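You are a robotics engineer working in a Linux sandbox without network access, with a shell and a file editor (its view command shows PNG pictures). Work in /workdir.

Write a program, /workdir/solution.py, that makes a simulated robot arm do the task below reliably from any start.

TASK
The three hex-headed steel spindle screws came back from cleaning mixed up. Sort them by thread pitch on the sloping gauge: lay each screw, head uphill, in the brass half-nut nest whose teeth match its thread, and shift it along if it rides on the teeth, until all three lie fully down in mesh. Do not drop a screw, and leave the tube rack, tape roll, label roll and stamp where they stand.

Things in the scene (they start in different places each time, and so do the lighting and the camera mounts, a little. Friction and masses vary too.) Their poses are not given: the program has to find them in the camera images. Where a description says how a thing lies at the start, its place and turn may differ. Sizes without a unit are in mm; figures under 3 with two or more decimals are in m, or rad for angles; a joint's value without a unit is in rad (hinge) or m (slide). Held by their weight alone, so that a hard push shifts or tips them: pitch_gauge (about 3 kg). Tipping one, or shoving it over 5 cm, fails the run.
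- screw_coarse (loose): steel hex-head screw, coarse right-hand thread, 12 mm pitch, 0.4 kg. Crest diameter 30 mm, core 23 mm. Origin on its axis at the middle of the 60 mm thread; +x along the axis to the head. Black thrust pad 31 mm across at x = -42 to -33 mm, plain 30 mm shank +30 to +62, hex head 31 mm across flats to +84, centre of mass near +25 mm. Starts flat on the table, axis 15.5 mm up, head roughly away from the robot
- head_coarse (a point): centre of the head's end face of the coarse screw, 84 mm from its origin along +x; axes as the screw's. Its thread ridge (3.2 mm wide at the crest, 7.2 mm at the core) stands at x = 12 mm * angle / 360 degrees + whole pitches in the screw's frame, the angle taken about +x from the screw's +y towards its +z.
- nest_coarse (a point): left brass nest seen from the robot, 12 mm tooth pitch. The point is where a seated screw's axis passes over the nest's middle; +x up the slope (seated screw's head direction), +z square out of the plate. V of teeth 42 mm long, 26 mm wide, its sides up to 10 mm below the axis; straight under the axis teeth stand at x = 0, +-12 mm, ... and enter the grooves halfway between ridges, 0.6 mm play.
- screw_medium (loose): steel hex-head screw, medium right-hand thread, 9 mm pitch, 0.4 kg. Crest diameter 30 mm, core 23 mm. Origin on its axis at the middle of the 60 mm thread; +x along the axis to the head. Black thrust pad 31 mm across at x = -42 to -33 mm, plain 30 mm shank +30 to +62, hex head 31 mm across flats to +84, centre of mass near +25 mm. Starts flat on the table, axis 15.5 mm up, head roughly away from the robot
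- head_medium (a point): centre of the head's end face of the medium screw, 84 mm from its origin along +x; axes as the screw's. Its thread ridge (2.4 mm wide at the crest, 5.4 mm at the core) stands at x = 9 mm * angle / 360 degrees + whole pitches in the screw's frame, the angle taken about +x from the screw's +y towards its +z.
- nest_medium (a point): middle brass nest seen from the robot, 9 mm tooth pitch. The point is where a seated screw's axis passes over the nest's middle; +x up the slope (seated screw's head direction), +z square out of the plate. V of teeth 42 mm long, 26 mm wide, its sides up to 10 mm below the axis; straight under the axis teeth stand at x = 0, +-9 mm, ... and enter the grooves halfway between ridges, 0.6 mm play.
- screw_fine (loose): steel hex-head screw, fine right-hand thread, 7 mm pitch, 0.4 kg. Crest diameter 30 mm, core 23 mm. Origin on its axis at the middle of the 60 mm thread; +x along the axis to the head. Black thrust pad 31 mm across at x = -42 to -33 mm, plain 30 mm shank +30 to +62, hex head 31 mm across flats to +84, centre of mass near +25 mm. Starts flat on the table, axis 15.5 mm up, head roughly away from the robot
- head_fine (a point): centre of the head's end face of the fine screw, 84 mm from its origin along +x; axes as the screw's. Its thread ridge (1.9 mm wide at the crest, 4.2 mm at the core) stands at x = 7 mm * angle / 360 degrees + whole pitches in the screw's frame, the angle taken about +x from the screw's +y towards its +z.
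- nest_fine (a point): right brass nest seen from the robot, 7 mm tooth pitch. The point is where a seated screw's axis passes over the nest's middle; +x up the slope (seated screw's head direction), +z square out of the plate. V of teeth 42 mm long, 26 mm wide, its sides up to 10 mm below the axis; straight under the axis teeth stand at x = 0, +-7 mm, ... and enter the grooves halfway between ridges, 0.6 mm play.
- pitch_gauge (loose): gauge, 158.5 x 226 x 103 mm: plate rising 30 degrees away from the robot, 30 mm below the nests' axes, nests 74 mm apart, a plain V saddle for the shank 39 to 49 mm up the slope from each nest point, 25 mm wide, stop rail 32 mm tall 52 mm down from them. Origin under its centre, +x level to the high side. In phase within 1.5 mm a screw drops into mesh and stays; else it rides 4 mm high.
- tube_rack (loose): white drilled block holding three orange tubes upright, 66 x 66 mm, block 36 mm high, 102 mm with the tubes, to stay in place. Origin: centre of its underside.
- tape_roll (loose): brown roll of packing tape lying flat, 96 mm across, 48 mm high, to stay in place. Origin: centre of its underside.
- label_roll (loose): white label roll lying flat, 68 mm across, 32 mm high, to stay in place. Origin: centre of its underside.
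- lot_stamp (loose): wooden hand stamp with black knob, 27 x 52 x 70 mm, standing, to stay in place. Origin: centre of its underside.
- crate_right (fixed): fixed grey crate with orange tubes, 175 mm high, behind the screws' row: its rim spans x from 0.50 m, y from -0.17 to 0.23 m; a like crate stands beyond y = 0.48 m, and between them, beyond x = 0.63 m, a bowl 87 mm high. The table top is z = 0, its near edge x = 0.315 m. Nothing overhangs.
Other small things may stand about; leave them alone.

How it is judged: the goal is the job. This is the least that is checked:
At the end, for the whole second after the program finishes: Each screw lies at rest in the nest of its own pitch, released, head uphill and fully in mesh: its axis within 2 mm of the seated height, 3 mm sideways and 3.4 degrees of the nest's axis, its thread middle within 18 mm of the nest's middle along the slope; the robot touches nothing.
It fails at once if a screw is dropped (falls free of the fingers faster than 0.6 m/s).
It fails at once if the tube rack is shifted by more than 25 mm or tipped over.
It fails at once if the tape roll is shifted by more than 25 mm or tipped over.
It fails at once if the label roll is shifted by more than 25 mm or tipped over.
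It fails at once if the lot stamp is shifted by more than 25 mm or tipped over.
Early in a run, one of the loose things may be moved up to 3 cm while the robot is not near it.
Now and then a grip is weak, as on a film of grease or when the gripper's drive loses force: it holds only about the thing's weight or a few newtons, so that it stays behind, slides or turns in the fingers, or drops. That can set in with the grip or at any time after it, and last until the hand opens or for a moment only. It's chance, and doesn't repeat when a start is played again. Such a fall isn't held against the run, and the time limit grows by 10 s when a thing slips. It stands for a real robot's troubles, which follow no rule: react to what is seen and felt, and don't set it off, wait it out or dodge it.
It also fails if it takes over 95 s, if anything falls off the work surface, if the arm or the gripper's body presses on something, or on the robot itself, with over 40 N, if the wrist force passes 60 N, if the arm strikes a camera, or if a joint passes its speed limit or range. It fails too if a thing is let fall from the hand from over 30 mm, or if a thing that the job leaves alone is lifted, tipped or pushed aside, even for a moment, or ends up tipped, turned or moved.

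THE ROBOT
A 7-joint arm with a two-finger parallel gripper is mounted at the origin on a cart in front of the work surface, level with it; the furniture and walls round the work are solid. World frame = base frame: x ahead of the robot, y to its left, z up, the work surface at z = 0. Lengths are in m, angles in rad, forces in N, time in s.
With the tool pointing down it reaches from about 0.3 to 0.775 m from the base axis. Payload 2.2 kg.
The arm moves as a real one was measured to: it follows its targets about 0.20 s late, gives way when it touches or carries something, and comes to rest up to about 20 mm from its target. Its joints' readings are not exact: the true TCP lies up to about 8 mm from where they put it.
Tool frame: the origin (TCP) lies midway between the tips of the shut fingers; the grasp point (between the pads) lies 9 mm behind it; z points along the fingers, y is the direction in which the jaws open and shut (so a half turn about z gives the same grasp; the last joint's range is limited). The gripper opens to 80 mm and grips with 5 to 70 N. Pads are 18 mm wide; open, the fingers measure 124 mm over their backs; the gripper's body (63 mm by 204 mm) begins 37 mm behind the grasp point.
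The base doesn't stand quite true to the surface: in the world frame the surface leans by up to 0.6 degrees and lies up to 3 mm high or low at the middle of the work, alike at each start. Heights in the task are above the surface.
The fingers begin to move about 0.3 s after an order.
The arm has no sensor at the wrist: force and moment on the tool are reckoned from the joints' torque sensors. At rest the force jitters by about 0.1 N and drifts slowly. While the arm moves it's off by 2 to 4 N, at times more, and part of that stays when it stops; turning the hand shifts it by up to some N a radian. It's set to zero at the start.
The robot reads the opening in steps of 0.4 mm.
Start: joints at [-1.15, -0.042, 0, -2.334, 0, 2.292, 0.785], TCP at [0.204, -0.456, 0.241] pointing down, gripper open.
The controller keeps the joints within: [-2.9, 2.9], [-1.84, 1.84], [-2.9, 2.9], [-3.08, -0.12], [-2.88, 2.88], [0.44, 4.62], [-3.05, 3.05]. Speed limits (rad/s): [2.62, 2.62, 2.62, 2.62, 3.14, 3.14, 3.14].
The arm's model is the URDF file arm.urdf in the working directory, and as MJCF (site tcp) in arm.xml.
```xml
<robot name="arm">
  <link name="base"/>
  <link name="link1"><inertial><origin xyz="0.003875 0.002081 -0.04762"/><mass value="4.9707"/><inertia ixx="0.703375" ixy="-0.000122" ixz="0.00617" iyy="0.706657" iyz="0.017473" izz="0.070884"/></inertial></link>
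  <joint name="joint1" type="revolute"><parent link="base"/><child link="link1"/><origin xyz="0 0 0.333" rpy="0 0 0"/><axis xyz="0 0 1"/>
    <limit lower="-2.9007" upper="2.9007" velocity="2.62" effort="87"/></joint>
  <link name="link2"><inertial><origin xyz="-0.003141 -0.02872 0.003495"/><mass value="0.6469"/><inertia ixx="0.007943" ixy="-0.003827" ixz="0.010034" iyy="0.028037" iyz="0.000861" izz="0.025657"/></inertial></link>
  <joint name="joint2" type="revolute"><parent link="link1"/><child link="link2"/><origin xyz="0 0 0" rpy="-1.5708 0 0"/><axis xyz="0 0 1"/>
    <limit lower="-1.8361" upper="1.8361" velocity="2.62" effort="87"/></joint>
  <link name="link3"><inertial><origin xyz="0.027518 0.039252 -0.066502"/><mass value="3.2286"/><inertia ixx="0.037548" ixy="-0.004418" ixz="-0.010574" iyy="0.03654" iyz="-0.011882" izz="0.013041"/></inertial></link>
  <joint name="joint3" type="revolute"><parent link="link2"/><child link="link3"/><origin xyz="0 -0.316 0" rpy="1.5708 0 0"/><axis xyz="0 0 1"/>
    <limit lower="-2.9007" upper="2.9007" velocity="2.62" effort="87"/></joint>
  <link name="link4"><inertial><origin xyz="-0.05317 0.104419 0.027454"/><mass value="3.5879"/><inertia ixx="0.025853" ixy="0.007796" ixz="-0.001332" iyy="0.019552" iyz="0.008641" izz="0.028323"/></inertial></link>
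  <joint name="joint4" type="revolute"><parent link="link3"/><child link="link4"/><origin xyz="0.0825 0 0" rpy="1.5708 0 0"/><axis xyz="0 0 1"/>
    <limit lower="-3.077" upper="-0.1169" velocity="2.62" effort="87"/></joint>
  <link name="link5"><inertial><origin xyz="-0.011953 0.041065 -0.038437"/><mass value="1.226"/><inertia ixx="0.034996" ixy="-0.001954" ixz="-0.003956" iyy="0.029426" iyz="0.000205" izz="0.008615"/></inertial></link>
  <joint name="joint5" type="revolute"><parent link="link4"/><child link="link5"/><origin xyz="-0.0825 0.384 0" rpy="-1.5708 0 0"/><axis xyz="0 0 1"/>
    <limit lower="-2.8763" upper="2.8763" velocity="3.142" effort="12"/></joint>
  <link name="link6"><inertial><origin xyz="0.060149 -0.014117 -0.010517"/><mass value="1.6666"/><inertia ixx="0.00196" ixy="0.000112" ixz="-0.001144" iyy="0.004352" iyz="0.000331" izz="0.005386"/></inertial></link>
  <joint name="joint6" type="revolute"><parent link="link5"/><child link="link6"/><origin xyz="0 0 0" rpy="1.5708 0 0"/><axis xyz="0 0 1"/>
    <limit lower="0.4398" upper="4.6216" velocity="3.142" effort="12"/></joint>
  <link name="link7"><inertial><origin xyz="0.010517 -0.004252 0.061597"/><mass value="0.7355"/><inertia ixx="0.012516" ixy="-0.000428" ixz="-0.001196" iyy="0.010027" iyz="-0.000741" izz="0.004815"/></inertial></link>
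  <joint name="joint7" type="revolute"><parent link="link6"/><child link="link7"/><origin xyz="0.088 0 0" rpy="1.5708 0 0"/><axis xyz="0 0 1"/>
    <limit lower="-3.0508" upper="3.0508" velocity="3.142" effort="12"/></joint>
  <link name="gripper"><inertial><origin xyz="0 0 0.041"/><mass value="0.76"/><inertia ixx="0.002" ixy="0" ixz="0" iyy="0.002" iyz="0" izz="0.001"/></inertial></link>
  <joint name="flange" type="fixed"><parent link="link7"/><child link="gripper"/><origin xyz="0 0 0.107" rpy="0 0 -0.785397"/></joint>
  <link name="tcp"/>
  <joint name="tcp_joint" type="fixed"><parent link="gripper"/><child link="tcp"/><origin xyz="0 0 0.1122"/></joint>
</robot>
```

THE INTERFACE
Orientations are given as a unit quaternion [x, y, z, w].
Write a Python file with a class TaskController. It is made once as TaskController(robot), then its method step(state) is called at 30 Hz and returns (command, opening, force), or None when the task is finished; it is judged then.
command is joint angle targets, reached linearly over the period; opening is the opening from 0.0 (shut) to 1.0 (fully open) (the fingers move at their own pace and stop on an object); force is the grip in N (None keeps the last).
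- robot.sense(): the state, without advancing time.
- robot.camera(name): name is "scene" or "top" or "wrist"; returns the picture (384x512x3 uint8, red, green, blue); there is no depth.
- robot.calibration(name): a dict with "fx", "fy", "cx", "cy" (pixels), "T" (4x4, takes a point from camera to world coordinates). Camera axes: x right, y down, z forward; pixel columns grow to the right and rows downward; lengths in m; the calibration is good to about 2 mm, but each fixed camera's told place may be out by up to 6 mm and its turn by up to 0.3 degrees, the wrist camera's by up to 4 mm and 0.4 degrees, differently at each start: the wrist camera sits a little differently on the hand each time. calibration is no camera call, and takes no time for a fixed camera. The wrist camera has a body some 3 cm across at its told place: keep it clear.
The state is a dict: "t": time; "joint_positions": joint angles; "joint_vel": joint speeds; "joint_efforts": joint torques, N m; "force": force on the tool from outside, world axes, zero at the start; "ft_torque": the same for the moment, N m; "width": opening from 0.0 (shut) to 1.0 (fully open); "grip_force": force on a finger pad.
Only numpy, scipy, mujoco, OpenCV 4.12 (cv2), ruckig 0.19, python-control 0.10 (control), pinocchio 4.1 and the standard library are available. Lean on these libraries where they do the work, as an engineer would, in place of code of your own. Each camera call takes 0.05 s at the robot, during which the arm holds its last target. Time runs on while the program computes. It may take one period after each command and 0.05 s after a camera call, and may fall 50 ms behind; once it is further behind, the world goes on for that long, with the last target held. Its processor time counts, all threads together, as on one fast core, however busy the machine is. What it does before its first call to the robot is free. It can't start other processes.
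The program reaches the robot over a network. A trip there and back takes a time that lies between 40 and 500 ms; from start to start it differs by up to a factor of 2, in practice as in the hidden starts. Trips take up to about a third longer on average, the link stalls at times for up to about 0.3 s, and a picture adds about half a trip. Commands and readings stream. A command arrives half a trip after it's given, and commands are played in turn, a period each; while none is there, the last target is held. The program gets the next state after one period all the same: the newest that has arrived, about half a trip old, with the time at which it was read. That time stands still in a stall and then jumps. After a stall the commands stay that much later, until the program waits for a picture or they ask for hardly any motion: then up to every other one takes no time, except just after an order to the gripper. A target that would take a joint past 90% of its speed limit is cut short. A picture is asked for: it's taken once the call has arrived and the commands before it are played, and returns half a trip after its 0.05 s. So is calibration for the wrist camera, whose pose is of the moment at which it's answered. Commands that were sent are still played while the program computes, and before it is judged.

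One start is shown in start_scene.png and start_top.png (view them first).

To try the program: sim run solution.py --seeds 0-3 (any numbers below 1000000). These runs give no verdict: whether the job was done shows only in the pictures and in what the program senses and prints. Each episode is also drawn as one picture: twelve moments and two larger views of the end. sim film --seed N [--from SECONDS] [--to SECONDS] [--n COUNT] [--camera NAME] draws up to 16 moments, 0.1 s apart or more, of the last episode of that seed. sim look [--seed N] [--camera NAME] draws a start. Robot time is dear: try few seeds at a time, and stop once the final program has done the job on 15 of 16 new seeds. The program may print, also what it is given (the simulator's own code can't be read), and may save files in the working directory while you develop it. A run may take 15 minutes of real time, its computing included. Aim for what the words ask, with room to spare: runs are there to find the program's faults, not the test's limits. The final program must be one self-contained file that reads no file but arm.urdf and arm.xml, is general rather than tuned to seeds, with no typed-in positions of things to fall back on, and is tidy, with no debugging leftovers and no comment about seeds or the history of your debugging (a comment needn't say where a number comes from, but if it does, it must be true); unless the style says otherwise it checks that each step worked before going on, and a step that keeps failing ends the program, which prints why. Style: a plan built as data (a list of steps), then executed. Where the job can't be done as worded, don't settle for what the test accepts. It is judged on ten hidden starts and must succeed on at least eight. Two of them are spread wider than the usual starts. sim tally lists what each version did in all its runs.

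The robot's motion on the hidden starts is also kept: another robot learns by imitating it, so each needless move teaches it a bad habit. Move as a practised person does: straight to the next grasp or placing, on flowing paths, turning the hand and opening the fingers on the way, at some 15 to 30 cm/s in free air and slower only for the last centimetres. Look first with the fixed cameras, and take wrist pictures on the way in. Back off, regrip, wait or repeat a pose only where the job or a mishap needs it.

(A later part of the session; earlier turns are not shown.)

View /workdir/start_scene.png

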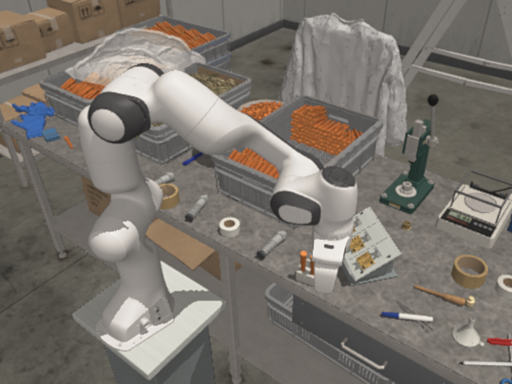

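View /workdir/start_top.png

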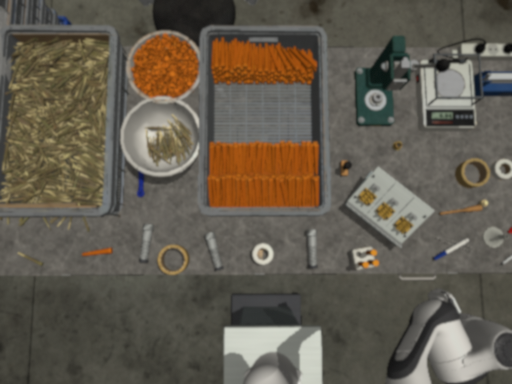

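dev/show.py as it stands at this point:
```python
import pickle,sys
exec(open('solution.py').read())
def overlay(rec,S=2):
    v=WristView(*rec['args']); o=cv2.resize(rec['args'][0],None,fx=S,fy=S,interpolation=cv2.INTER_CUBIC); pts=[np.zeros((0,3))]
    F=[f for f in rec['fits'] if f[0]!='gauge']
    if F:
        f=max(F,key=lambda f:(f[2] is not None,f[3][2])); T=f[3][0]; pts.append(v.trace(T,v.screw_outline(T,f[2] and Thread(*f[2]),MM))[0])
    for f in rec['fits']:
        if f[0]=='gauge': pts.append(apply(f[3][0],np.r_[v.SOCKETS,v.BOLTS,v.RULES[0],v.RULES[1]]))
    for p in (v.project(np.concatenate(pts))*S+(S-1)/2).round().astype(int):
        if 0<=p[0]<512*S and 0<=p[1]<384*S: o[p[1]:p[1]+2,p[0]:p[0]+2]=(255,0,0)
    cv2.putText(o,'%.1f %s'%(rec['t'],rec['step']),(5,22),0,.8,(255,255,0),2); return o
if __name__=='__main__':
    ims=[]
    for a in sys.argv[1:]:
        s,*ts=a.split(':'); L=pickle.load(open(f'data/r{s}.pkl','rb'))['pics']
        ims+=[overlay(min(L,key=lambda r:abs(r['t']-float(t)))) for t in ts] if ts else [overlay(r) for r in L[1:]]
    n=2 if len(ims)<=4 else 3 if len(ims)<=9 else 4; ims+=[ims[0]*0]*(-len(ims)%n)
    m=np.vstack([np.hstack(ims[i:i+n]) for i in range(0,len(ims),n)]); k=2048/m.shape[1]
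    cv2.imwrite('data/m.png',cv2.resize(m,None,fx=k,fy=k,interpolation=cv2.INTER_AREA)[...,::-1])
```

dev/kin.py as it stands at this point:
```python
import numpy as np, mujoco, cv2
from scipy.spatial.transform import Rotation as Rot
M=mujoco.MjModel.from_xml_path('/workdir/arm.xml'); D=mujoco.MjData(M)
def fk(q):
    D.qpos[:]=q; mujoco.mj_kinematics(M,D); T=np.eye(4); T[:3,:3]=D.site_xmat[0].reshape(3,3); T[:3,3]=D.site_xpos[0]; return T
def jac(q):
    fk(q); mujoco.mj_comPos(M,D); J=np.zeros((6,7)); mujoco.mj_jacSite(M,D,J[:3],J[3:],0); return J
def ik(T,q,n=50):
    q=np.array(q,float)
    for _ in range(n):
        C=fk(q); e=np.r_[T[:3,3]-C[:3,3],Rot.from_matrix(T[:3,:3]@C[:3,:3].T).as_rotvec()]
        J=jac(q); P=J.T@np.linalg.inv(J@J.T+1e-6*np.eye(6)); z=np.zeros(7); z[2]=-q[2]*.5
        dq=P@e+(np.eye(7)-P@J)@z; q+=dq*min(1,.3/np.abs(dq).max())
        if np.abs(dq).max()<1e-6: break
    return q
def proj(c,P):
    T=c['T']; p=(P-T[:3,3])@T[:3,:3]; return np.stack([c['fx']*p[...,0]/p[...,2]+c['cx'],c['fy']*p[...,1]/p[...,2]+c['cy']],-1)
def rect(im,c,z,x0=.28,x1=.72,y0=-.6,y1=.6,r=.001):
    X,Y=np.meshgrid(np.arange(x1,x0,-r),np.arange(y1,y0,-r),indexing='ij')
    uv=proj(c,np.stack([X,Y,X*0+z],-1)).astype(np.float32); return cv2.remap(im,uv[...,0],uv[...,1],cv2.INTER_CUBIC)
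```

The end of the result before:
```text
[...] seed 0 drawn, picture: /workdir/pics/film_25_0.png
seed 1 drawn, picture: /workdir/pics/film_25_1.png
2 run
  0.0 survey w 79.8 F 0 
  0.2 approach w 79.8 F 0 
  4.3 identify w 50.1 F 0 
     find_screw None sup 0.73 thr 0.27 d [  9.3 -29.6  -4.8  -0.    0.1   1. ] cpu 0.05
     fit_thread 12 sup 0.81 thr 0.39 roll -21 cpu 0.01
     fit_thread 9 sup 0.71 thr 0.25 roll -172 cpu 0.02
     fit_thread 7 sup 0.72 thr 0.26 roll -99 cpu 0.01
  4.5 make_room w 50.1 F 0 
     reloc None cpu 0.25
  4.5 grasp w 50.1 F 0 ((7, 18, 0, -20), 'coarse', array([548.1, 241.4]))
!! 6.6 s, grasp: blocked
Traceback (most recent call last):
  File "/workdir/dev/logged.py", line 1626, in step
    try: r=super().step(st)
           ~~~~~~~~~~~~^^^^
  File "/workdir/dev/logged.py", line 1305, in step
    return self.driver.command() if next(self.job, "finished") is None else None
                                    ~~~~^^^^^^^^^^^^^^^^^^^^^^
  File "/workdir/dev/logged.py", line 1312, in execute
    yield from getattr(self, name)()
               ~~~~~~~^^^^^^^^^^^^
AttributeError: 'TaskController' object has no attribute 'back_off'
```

```bash
cd /workdir; wc -l solution.py; python3 dev/show.py 0:22.2:26.5 1:4.5; python3 - <<'E'
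import pickle,cv2,numpy as np
o=[]
for s in(0,1):
    for t,im,K,T,q in pickle.load(open(f'data/r{s}.pkl','rb'))['tops']: o.append(cv2.resize(im.clip(0,255).astype(np.uint8)[130:300,100:460],None,fx=1.8,fy=1.8)); print(s,t)
o+=[o[0]*0]*(-len(o)%3); cv2.imwrite('data/m2.png',np.vstack([np.hstack(o[i:i+3]) for i in range(0,len(o),3)])[...,::-1])
E
```

View /workdir/data/m.png

View /workdir/data/m2.png

```text
1577 solution.py
0 0.25
0 5.1917
0 10.65
0 17.1
0 23.6167
1 0.2083
```

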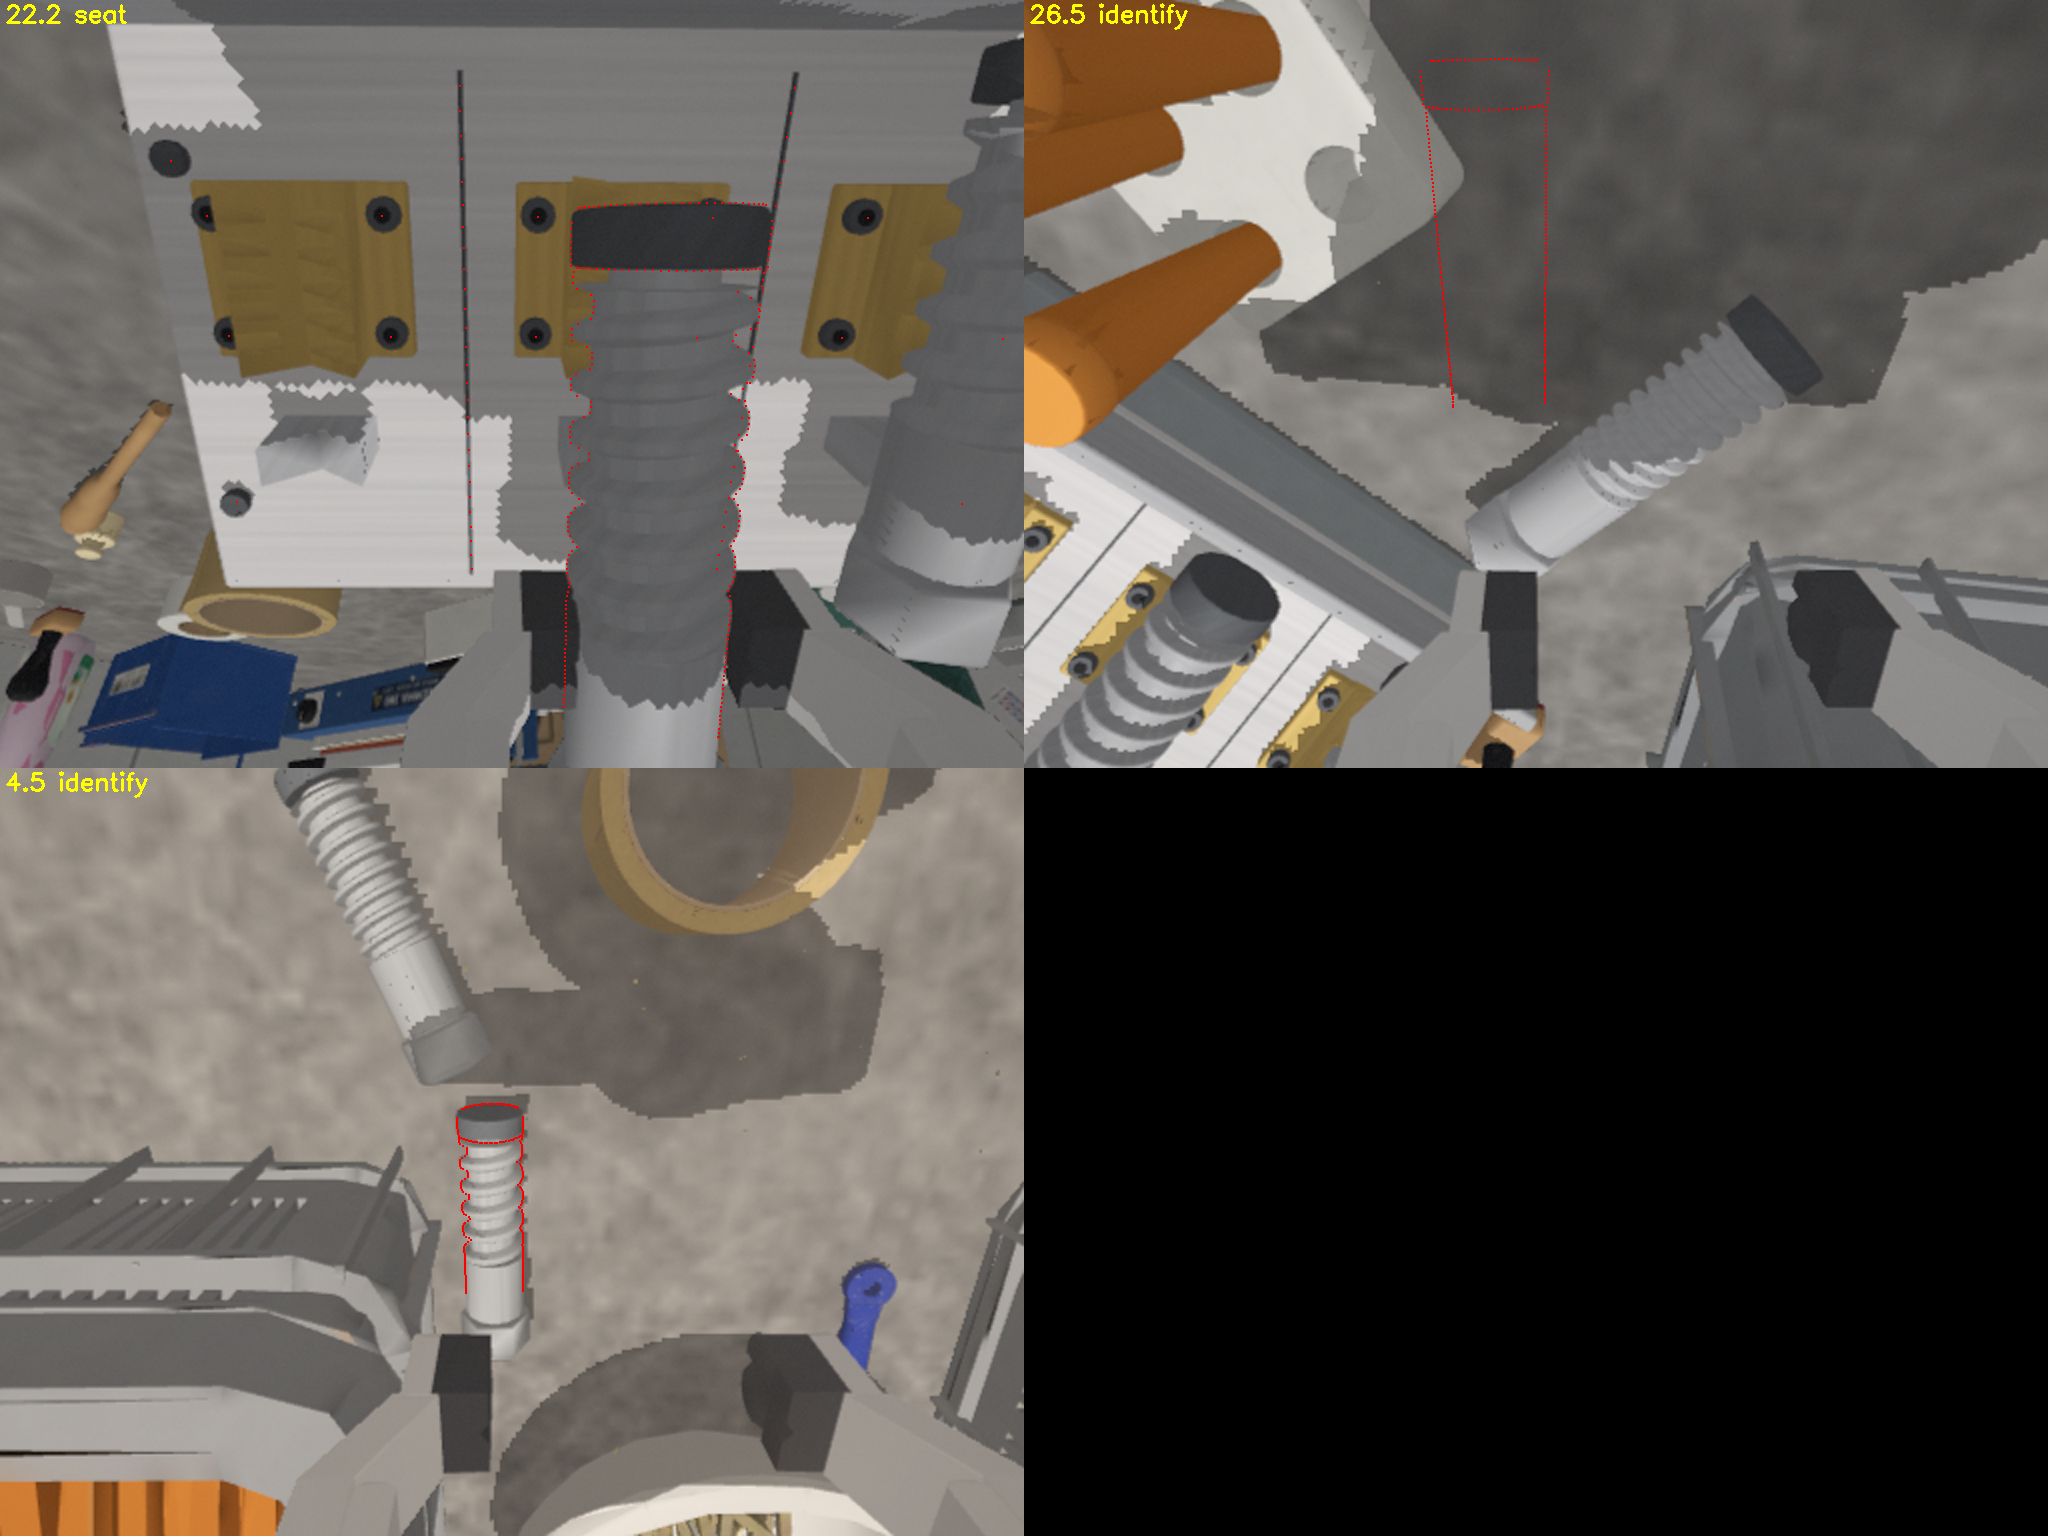

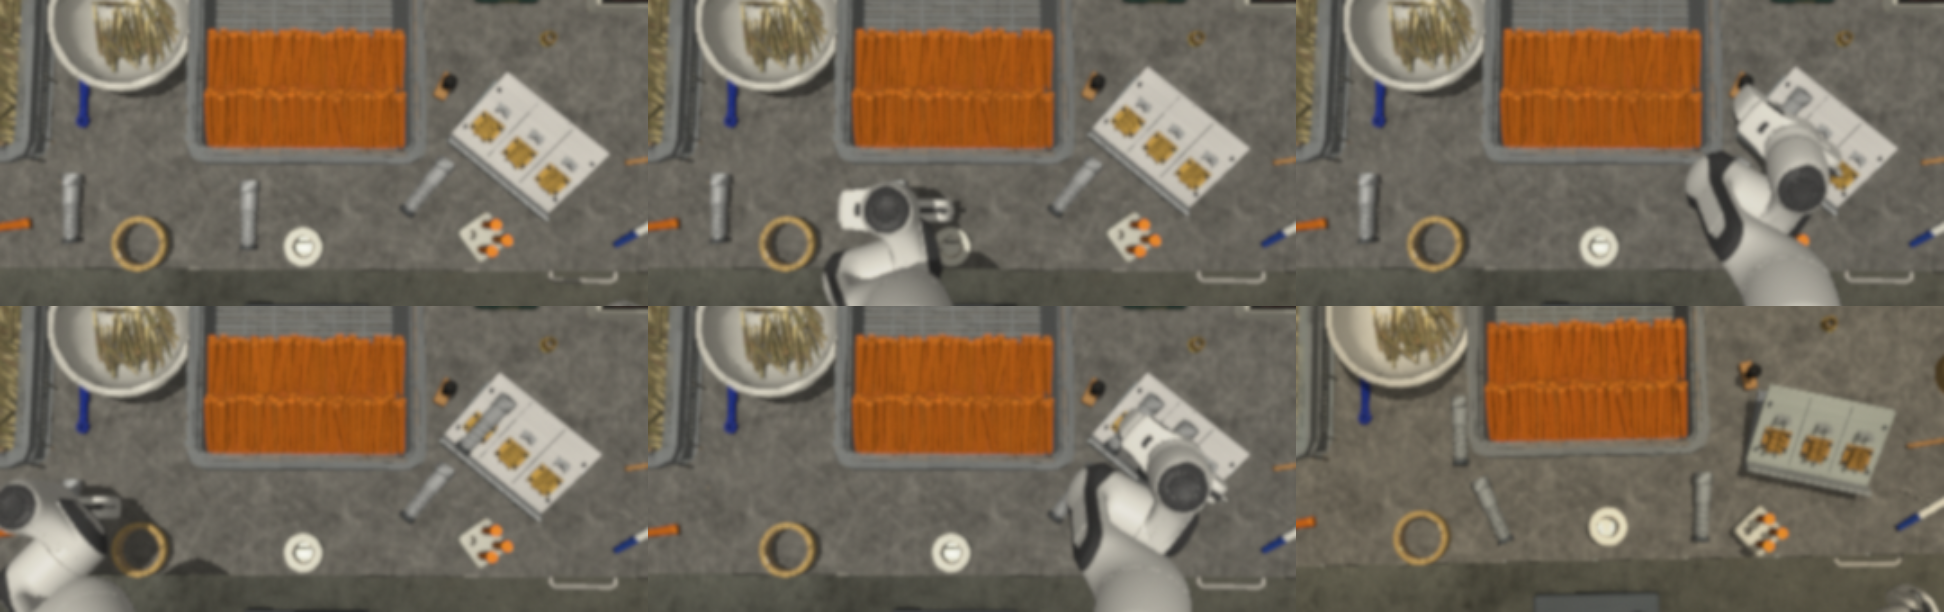

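```bash
cd /workdir; wc -l src/*; cat > dev/plot.py <<'E'
import sys,pickle; sys.path.insert(0,'dev')
from kin import *
import matplotlib; matplotlib.use('Agg'); import matplotlib.pyplot as plt
L=pickle.load(open(f'data/r{sys.argv[1]}.pkl','rb'))['ticks']
t=np.array([l[0]['t'] for l in L]); q=np.array([l[0]['joint_positions'] for l in L]); ref=np.array([l[2] for l in L]); c=np.array([l[1] for l in L])
P=np.array([fk(x)[:3,3] for x in q]); R=np.array([fk(x)[:3,3] for x in ref])
f,a=plt.subplots(7,1,figsize=(20,17),sharex=True)
a[0].plot(t,P); a[0].plot(t,R,':'); _,u=np.unique(t,return_index=True); a[1].plot(t[u],np.linalg.norm(np.gradient(P[u],t[u],axis=0),axis=1))
a[2].plot(t,q); a[2].plot(t,c,':'); a[3].plot(t,[l[0]['force'] for l in L]); a[4].plot(t,[l[0]['ft_torque'] for l in L]); a[5].plot(t,[l[0]['width']*80 for l in L]); a[5].set_ylim(20,40); a[6].plot(t,[l[0]['grip_force'] for l in L])
for i in range(1,len(L)):
    if L[i][4]!=L[i-1][4]: a[1].text(t[i],.3,L[i][4],rotation=90)
for x in a: x.grid()
if len(sys.argv)>2: a[0].set_xlim(*map(float,sys.argv[2:4]))
plt.tight_layout(); plt.savefig('data/m.png',dpi=90)
E
python3 dev/plot.py 0
```

View /workdir/data/m.png

```text
  223 src/a_head.py
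  133 src/b_top.py
  305 src/c_wrist.py
  339 src/d2_scene.py
  161 src/d_arm.py
   89 src/e_drive.py
  327 src/f_task.py
 1577 total
```

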